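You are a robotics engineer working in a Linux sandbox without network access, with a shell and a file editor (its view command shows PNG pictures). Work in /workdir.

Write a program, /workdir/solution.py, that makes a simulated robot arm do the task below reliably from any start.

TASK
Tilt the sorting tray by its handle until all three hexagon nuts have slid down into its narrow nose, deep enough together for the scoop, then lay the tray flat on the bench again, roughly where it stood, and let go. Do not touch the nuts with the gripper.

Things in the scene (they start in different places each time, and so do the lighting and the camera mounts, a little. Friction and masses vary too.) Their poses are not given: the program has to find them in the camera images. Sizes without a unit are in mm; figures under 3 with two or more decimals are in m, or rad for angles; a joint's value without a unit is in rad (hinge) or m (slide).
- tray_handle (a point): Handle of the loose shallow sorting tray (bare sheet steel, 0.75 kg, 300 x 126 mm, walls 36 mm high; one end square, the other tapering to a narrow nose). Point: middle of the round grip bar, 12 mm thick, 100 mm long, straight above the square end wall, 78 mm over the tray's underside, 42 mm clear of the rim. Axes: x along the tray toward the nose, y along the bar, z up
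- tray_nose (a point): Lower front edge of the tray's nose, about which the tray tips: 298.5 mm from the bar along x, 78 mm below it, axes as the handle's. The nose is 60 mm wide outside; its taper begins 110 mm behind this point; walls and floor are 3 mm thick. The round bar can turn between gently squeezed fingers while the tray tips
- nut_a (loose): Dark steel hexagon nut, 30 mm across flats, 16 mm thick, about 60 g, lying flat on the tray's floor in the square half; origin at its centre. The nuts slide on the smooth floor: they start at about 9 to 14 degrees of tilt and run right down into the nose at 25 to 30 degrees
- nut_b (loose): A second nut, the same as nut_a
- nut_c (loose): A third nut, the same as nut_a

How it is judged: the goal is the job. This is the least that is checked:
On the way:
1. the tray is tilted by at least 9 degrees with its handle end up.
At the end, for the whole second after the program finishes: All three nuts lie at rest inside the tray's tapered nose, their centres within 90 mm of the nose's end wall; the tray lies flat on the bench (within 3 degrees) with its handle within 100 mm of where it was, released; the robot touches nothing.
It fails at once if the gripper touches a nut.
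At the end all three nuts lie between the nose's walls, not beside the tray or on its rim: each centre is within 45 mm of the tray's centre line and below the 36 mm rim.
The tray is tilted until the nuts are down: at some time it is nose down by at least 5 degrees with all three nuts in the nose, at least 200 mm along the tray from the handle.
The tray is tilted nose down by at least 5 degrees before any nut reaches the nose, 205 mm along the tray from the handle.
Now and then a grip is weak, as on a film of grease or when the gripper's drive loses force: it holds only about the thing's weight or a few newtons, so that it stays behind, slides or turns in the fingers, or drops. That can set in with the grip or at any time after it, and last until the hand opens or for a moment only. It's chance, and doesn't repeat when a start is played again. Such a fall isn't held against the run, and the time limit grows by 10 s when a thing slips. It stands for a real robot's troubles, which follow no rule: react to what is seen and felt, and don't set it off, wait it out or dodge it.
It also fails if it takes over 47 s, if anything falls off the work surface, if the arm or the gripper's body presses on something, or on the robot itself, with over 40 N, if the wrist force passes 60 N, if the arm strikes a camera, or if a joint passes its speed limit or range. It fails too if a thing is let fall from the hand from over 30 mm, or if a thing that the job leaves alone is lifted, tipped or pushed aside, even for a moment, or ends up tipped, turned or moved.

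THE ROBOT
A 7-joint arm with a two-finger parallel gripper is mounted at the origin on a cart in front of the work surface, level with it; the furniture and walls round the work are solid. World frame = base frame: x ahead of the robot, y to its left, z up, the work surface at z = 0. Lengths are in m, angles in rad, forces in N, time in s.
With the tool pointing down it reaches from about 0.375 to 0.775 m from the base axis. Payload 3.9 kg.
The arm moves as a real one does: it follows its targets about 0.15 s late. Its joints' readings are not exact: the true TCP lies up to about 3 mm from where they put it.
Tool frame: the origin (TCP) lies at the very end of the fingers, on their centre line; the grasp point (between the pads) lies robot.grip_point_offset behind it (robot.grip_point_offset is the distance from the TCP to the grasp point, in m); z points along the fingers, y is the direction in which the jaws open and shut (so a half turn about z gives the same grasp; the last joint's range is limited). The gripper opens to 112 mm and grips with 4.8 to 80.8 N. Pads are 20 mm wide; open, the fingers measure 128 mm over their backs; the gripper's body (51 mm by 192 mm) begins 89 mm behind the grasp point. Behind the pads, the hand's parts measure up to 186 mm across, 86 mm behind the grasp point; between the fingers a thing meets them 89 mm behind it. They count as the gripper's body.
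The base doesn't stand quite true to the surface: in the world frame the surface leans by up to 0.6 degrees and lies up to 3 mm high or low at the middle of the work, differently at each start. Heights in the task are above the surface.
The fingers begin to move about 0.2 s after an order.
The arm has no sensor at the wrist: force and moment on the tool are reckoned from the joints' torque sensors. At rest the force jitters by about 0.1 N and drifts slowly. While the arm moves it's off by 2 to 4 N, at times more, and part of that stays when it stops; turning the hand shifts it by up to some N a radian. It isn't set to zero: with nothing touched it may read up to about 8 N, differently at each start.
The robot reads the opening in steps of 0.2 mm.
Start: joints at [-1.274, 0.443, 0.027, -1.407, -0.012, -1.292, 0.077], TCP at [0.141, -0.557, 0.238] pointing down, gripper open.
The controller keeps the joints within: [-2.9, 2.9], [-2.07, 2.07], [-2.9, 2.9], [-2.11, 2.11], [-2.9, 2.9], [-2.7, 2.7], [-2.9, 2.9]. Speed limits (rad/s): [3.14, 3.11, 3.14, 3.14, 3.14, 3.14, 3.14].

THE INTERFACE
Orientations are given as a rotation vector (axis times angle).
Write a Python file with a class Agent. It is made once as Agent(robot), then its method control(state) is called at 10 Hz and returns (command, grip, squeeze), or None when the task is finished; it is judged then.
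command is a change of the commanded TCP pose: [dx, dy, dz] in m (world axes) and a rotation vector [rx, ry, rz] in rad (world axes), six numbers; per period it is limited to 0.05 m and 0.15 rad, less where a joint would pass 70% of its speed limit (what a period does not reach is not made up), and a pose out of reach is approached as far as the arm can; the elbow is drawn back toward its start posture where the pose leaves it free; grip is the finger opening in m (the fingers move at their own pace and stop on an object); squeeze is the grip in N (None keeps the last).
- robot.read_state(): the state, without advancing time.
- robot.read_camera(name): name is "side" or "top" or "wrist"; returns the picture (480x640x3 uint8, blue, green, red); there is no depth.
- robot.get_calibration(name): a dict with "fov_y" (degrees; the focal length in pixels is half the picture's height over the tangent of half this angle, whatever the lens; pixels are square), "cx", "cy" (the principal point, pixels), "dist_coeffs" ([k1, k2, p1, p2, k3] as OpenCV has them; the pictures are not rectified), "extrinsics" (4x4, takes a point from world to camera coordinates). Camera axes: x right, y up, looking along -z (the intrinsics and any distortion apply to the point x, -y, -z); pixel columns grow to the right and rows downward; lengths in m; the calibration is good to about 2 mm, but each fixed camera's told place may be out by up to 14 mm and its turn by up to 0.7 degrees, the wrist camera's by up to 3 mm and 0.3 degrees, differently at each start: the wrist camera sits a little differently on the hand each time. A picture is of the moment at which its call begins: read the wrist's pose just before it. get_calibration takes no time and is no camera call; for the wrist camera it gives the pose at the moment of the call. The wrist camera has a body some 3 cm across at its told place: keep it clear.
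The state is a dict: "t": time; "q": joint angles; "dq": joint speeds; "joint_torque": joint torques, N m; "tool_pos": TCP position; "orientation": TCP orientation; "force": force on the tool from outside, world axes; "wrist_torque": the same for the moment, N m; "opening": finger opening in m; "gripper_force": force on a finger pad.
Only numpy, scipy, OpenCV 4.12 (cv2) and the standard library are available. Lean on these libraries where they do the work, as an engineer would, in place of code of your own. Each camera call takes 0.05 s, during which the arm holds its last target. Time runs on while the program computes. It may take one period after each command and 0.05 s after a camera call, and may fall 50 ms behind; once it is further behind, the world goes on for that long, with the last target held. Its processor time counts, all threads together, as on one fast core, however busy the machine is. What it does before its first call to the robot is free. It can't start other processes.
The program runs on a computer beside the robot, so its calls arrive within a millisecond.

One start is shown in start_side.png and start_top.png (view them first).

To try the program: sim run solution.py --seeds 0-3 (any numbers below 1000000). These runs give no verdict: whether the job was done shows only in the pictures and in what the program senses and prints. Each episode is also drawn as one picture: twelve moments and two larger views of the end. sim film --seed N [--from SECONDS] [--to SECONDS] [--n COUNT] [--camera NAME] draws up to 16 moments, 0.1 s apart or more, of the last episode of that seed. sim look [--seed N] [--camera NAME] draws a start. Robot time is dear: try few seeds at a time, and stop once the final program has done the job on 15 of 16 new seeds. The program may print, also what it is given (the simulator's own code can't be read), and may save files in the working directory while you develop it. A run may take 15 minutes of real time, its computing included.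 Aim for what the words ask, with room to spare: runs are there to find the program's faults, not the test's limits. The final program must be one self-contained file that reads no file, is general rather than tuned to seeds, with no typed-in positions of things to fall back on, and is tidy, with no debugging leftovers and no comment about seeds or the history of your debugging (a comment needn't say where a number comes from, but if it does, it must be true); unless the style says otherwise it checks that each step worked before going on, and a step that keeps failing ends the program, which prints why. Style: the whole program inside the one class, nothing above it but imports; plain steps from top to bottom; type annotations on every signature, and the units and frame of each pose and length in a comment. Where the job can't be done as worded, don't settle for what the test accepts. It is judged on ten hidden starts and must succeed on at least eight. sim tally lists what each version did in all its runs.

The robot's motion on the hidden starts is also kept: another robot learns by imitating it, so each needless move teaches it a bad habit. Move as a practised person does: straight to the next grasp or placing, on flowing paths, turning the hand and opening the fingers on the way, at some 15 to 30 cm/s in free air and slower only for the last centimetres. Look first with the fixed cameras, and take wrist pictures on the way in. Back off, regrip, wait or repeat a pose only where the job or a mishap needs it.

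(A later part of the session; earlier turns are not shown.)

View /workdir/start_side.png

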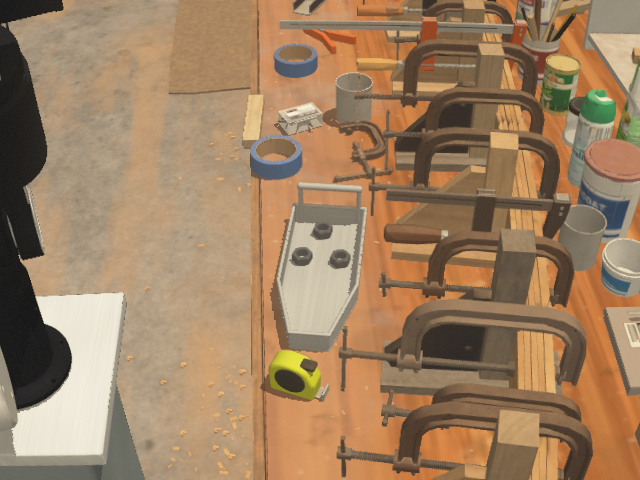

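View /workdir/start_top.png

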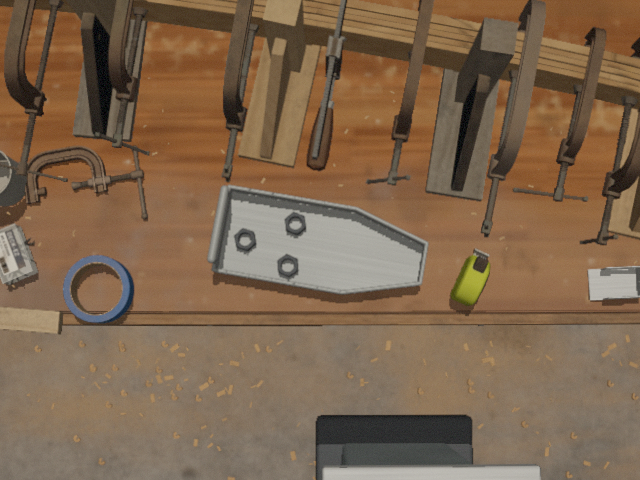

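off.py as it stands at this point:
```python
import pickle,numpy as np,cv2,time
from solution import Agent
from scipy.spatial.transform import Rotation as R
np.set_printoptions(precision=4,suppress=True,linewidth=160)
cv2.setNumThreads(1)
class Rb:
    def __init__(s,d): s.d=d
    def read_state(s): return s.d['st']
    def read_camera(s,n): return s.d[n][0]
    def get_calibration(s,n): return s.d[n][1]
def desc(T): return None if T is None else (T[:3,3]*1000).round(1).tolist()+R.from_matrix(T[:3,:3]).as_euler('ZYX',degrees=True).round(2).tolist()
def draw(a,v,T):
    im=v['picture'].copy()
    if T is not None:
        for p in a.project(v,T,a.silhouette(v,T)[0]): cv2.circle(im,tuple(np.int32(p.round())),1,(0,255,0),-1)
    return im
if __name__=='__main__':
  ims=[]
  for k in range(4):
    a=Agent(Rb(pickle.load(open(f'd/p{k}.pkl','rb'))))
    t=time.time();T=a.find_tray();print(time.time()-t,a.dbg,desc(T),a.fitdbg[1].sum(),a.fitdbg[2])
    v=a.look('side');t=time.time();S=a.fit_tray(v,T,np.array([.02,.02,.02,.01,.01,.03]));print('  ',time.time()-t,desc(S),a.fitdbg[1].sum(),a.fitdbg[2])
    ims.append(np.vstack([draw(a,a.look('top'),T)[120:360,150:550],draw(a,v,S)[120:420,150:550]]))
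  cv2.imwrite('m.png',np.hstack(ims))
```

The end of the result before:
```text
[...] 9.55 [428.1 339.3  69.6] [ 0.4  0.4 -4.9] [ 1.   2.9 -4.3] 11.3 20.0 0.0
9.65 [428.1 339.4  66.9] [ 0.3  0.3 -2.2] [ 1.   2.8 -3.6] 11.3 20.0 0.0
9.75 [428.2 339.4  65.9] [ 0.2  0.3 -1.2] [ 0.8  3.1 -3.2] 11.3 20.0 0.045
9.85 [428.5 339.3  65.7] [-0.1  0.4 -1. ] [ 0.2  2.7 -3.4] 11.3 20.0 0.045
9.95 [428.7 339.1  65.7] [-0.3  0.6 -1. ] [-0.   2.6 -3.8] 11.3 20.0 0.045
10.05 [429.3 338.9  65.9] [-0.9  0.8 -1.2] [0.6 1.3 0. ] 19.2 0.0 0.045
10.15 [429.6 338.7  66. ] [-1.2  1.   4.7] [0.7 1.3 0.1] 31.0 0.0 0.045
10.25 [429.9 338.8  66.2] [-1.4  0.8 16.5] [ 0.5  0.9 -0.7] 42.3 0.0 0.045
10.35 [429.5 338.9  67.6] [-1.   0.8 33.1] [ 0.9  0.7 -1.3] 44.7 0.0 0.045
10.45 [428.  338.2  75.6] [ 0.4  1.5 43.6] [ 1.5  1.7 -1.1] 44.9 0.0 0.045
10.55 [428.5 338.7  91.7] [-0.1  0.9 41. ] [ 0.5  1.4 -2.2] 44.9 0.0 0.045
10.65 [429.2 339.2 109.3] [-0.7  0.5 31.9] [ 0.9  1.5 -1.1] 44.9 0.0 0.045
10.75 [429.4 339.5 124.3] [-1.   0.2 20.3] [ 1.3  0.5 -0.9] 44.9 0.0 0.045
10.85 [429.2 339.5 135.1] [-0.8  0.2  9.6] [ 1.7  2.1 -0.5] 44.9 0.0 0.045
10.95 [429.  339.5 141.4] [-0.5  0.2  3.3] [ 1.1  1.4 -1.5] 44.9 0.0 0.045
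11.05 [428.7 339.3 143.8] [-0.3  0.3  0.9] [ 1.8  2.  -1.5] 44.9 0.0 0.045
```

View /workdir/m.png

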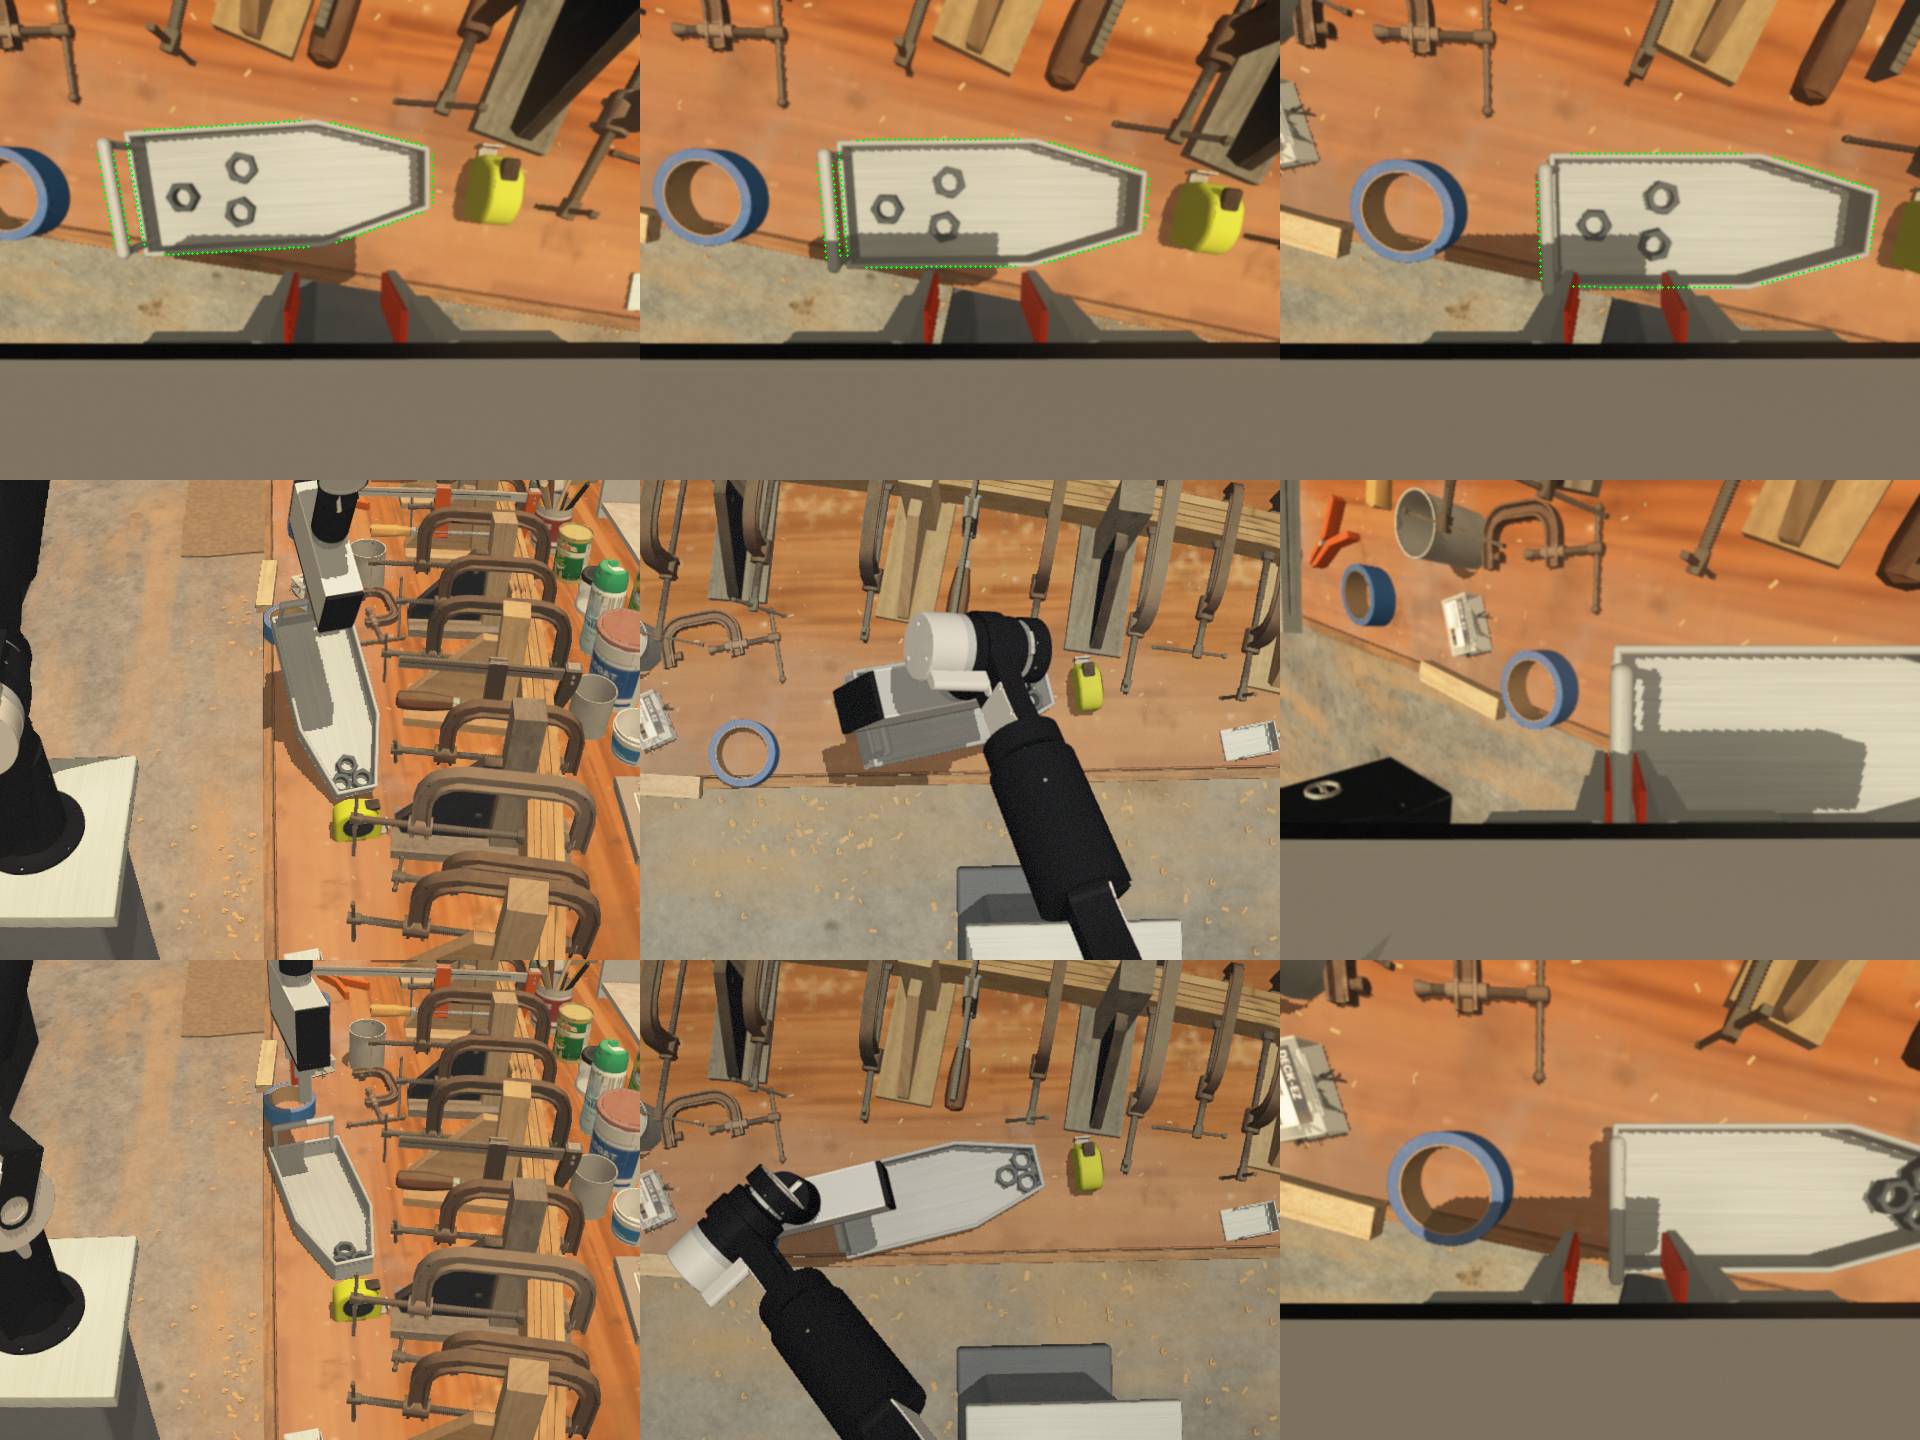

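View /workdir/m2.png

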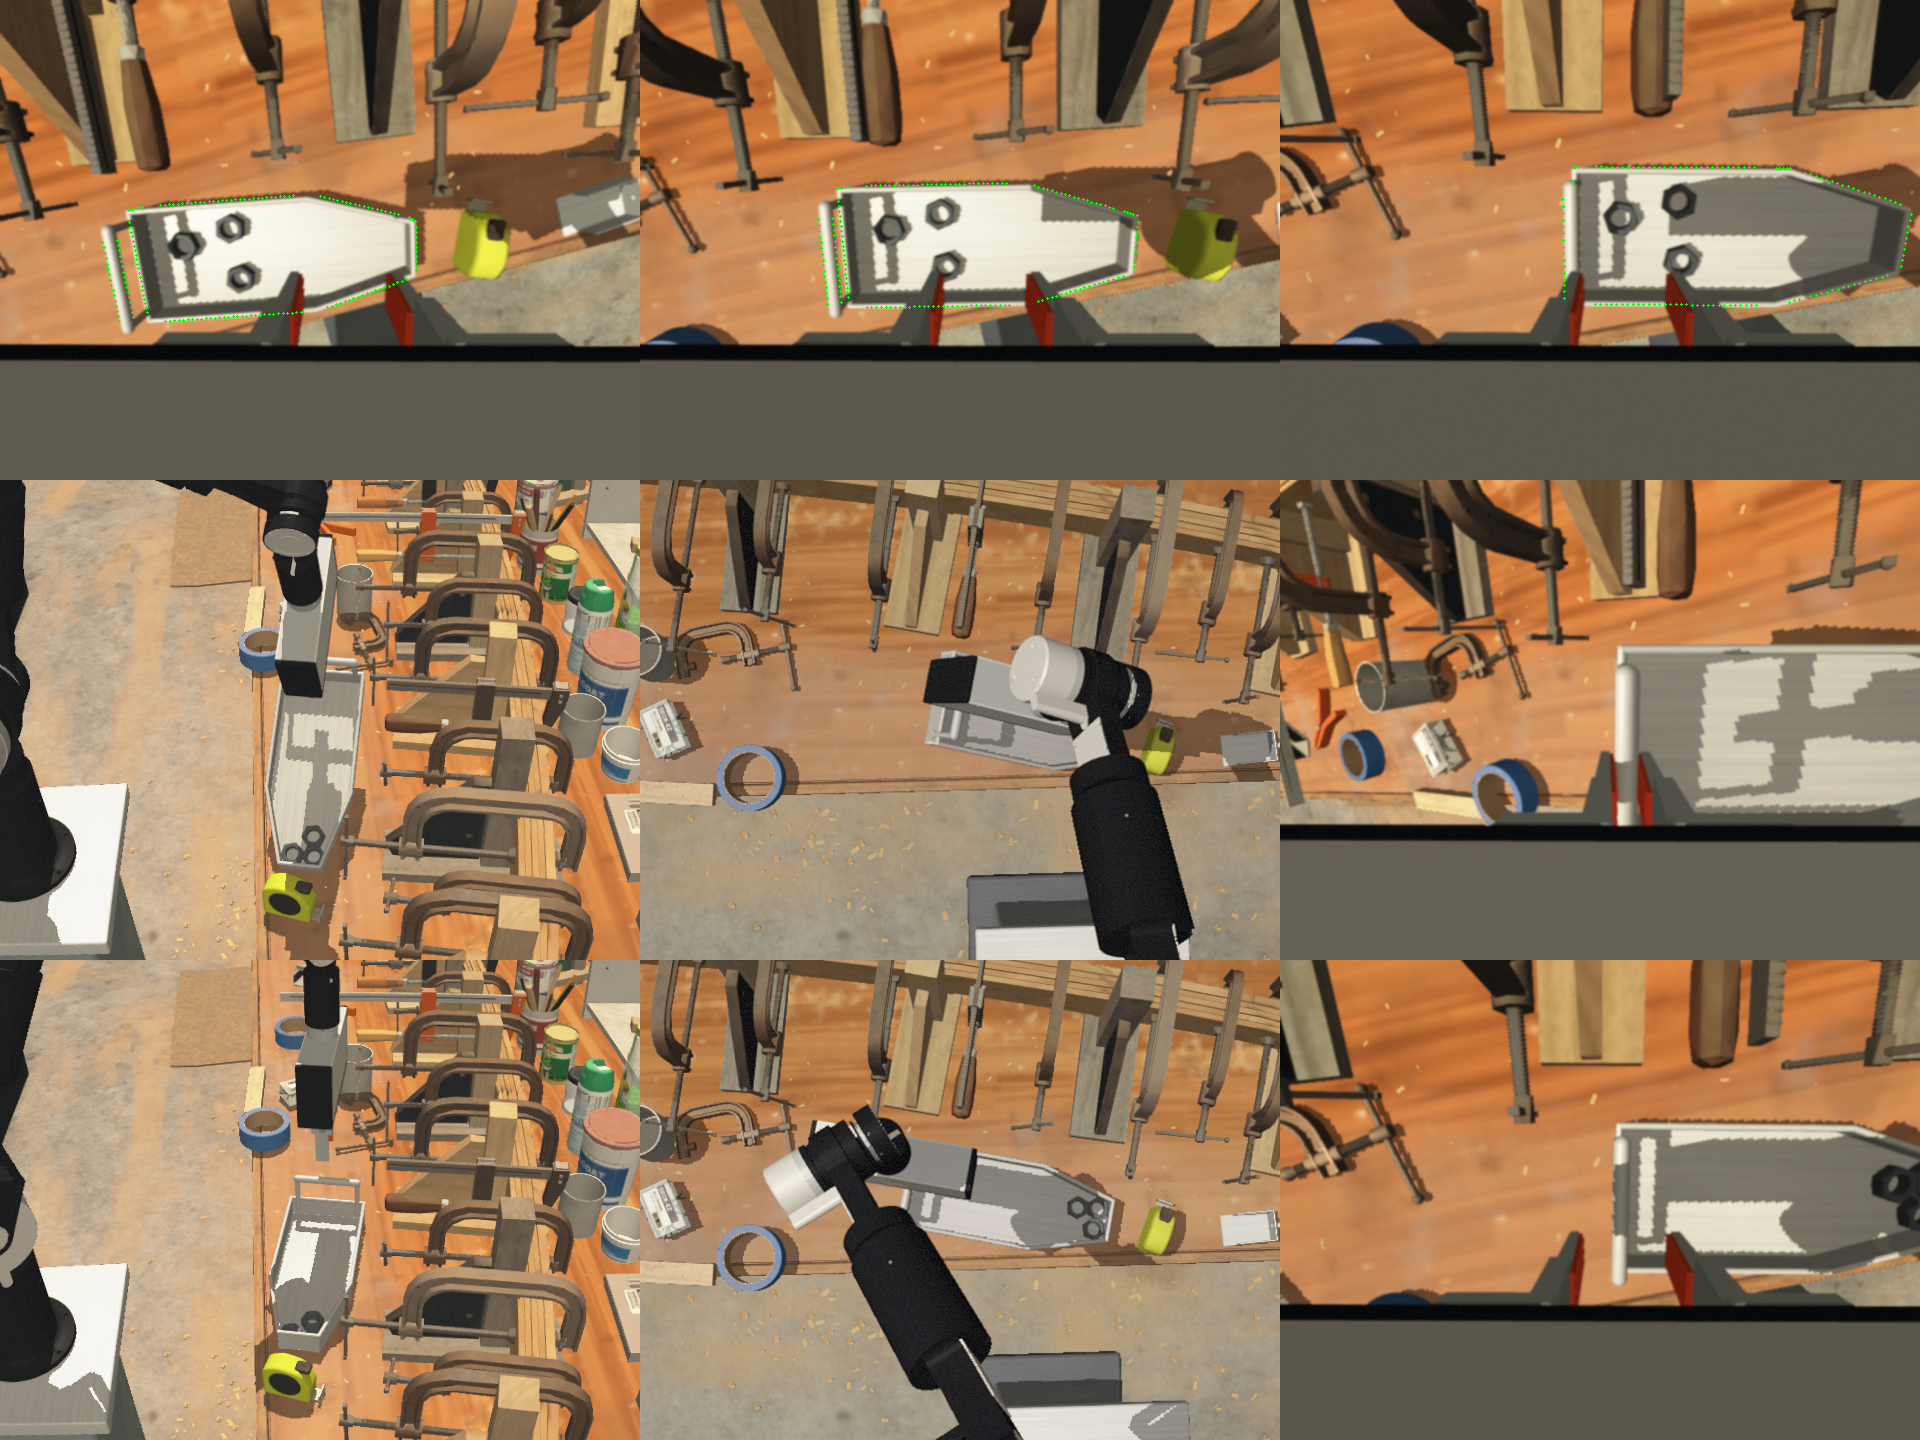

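```bash
cd /workdir; cat > nut.py <<'E'
from off import *
ims=[]
for k in (0,1):
    d=pickle.load(open(f'd/r{k}.pkl','rb'))
    a=Agent(Rb({'st':d['log'][0][0]}))
    for i,tilt in ((0,0),(4,.52),(8,0),(7,0)):
        p=d['pics'][i]; v=a.view(p['name'],p['pic'],p['cal']); a.tray=d['pics'][-1]['tray']
        T=a.fit_tray(v,a.tipped(tilt),np.array([.02,.02,.02,.01,.03,.03]))
        print(p['name'],desc(T),a.fitdbg[1].sum(),a.fitdbg[2])
        xs=np.arange(-.02,.32,.0004);ys=np.arange(-.08,.08,.0004)
        g=np.stack(np.broadcast_arrays(xs[None],ys[:,None],-.059),-1)
        im=cv2.remap(v['picture'],a.project(v,T,g).astype(np.float32),None,cv2.INTER_CUBIC)
        cv2.polylines(im,[np.int32((a.OUTLINE-[-.02,-.08])/.0004)],True,(0,255,0))
        ims.append(im)
cv2.imwrite('m.png',np.hstack([np.vstack(ims[:4]),np.vstack(ims[4:])]))
# per-edge residuals in wrist pictures
for k in (0,1):
    d=pickle.load(open(f'd/r{k}.pkl','rb'))
    for i in (1,2,3,9):
        p=d['pics'][i]; v=a.view(p['name'],p['pic'],p['cal'])
        print(k,i,desc(a.fit_tray(v,d['pics'][-1]['tray'],np.array([.02,.02,.03,.005,.005,.03]))))
d=pickle.load(open('d/r0.pkl','rb'))
cv2.imwrite('m2.png',np.vstack([cv2.resize(d['pics'][2]['pic'][120:290,160:530],None,fx=4,fy=4,interpolation=cv2.INTER_CUBIC),cv2.resize(d['pics'][6]['pic'][150:360,160:530],None,fx=4,fy=4,interpolation=cv2.INTER_CUBIC)]))
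E
python3 nut.py
```

View /workdir/m.png

View /workdir/m2.png

```text
top [420.0, 352.5, 93.4, -77.08, 0.93, -0.16] 136 136
side [455.6, 249.6, 218.4, -78.1, 29.64, -0.71] 121 173
top [421.2, 354.0, 94.4, -77.16, 0.44, -0.15] 120 136
side [435.9, 321.6, 80.4, -77.3, -0.3, -0.03] 157 173
top [494.4, 249.0, 101.3, -101.91, 0.11, -0.13] 136 136
side [479.2, 170.3, 227.0, -101.38, 30.23, 0.1] 137 173
top [495.8, 246.9, 98.3, -102.34, 0.02, -0.12] 103 136
side [493.5, 246.5, 89.6, -101.62, 0.01, 0.09] 154 173
0 1 [427.6, 336.0, 87.5, -76.82, 0.04, -0.01]
0 2 [428.5, 337.8, 85.8, -76.98, -0.01, -0.02]
0 3 [428.4, 339.7, 83.5, -76.75, -0.01, -0.01]
0 9 [428.9, 340.2, 82.7, -76.55, -0.01, -0.01]
1 1 [480.0, 246.2, 82.5, -101.45, -0.0, -0.01]
1 2 [480.4, 246.8, 82.1, -101.25, -0.0, -0.01]
1 3 [481.6, 247.1, 81.4, -101.33, -0.01, -0.0]
1 9 [482.8, 244.3, 79.4, -101.8, -0.01, 0.0]
```

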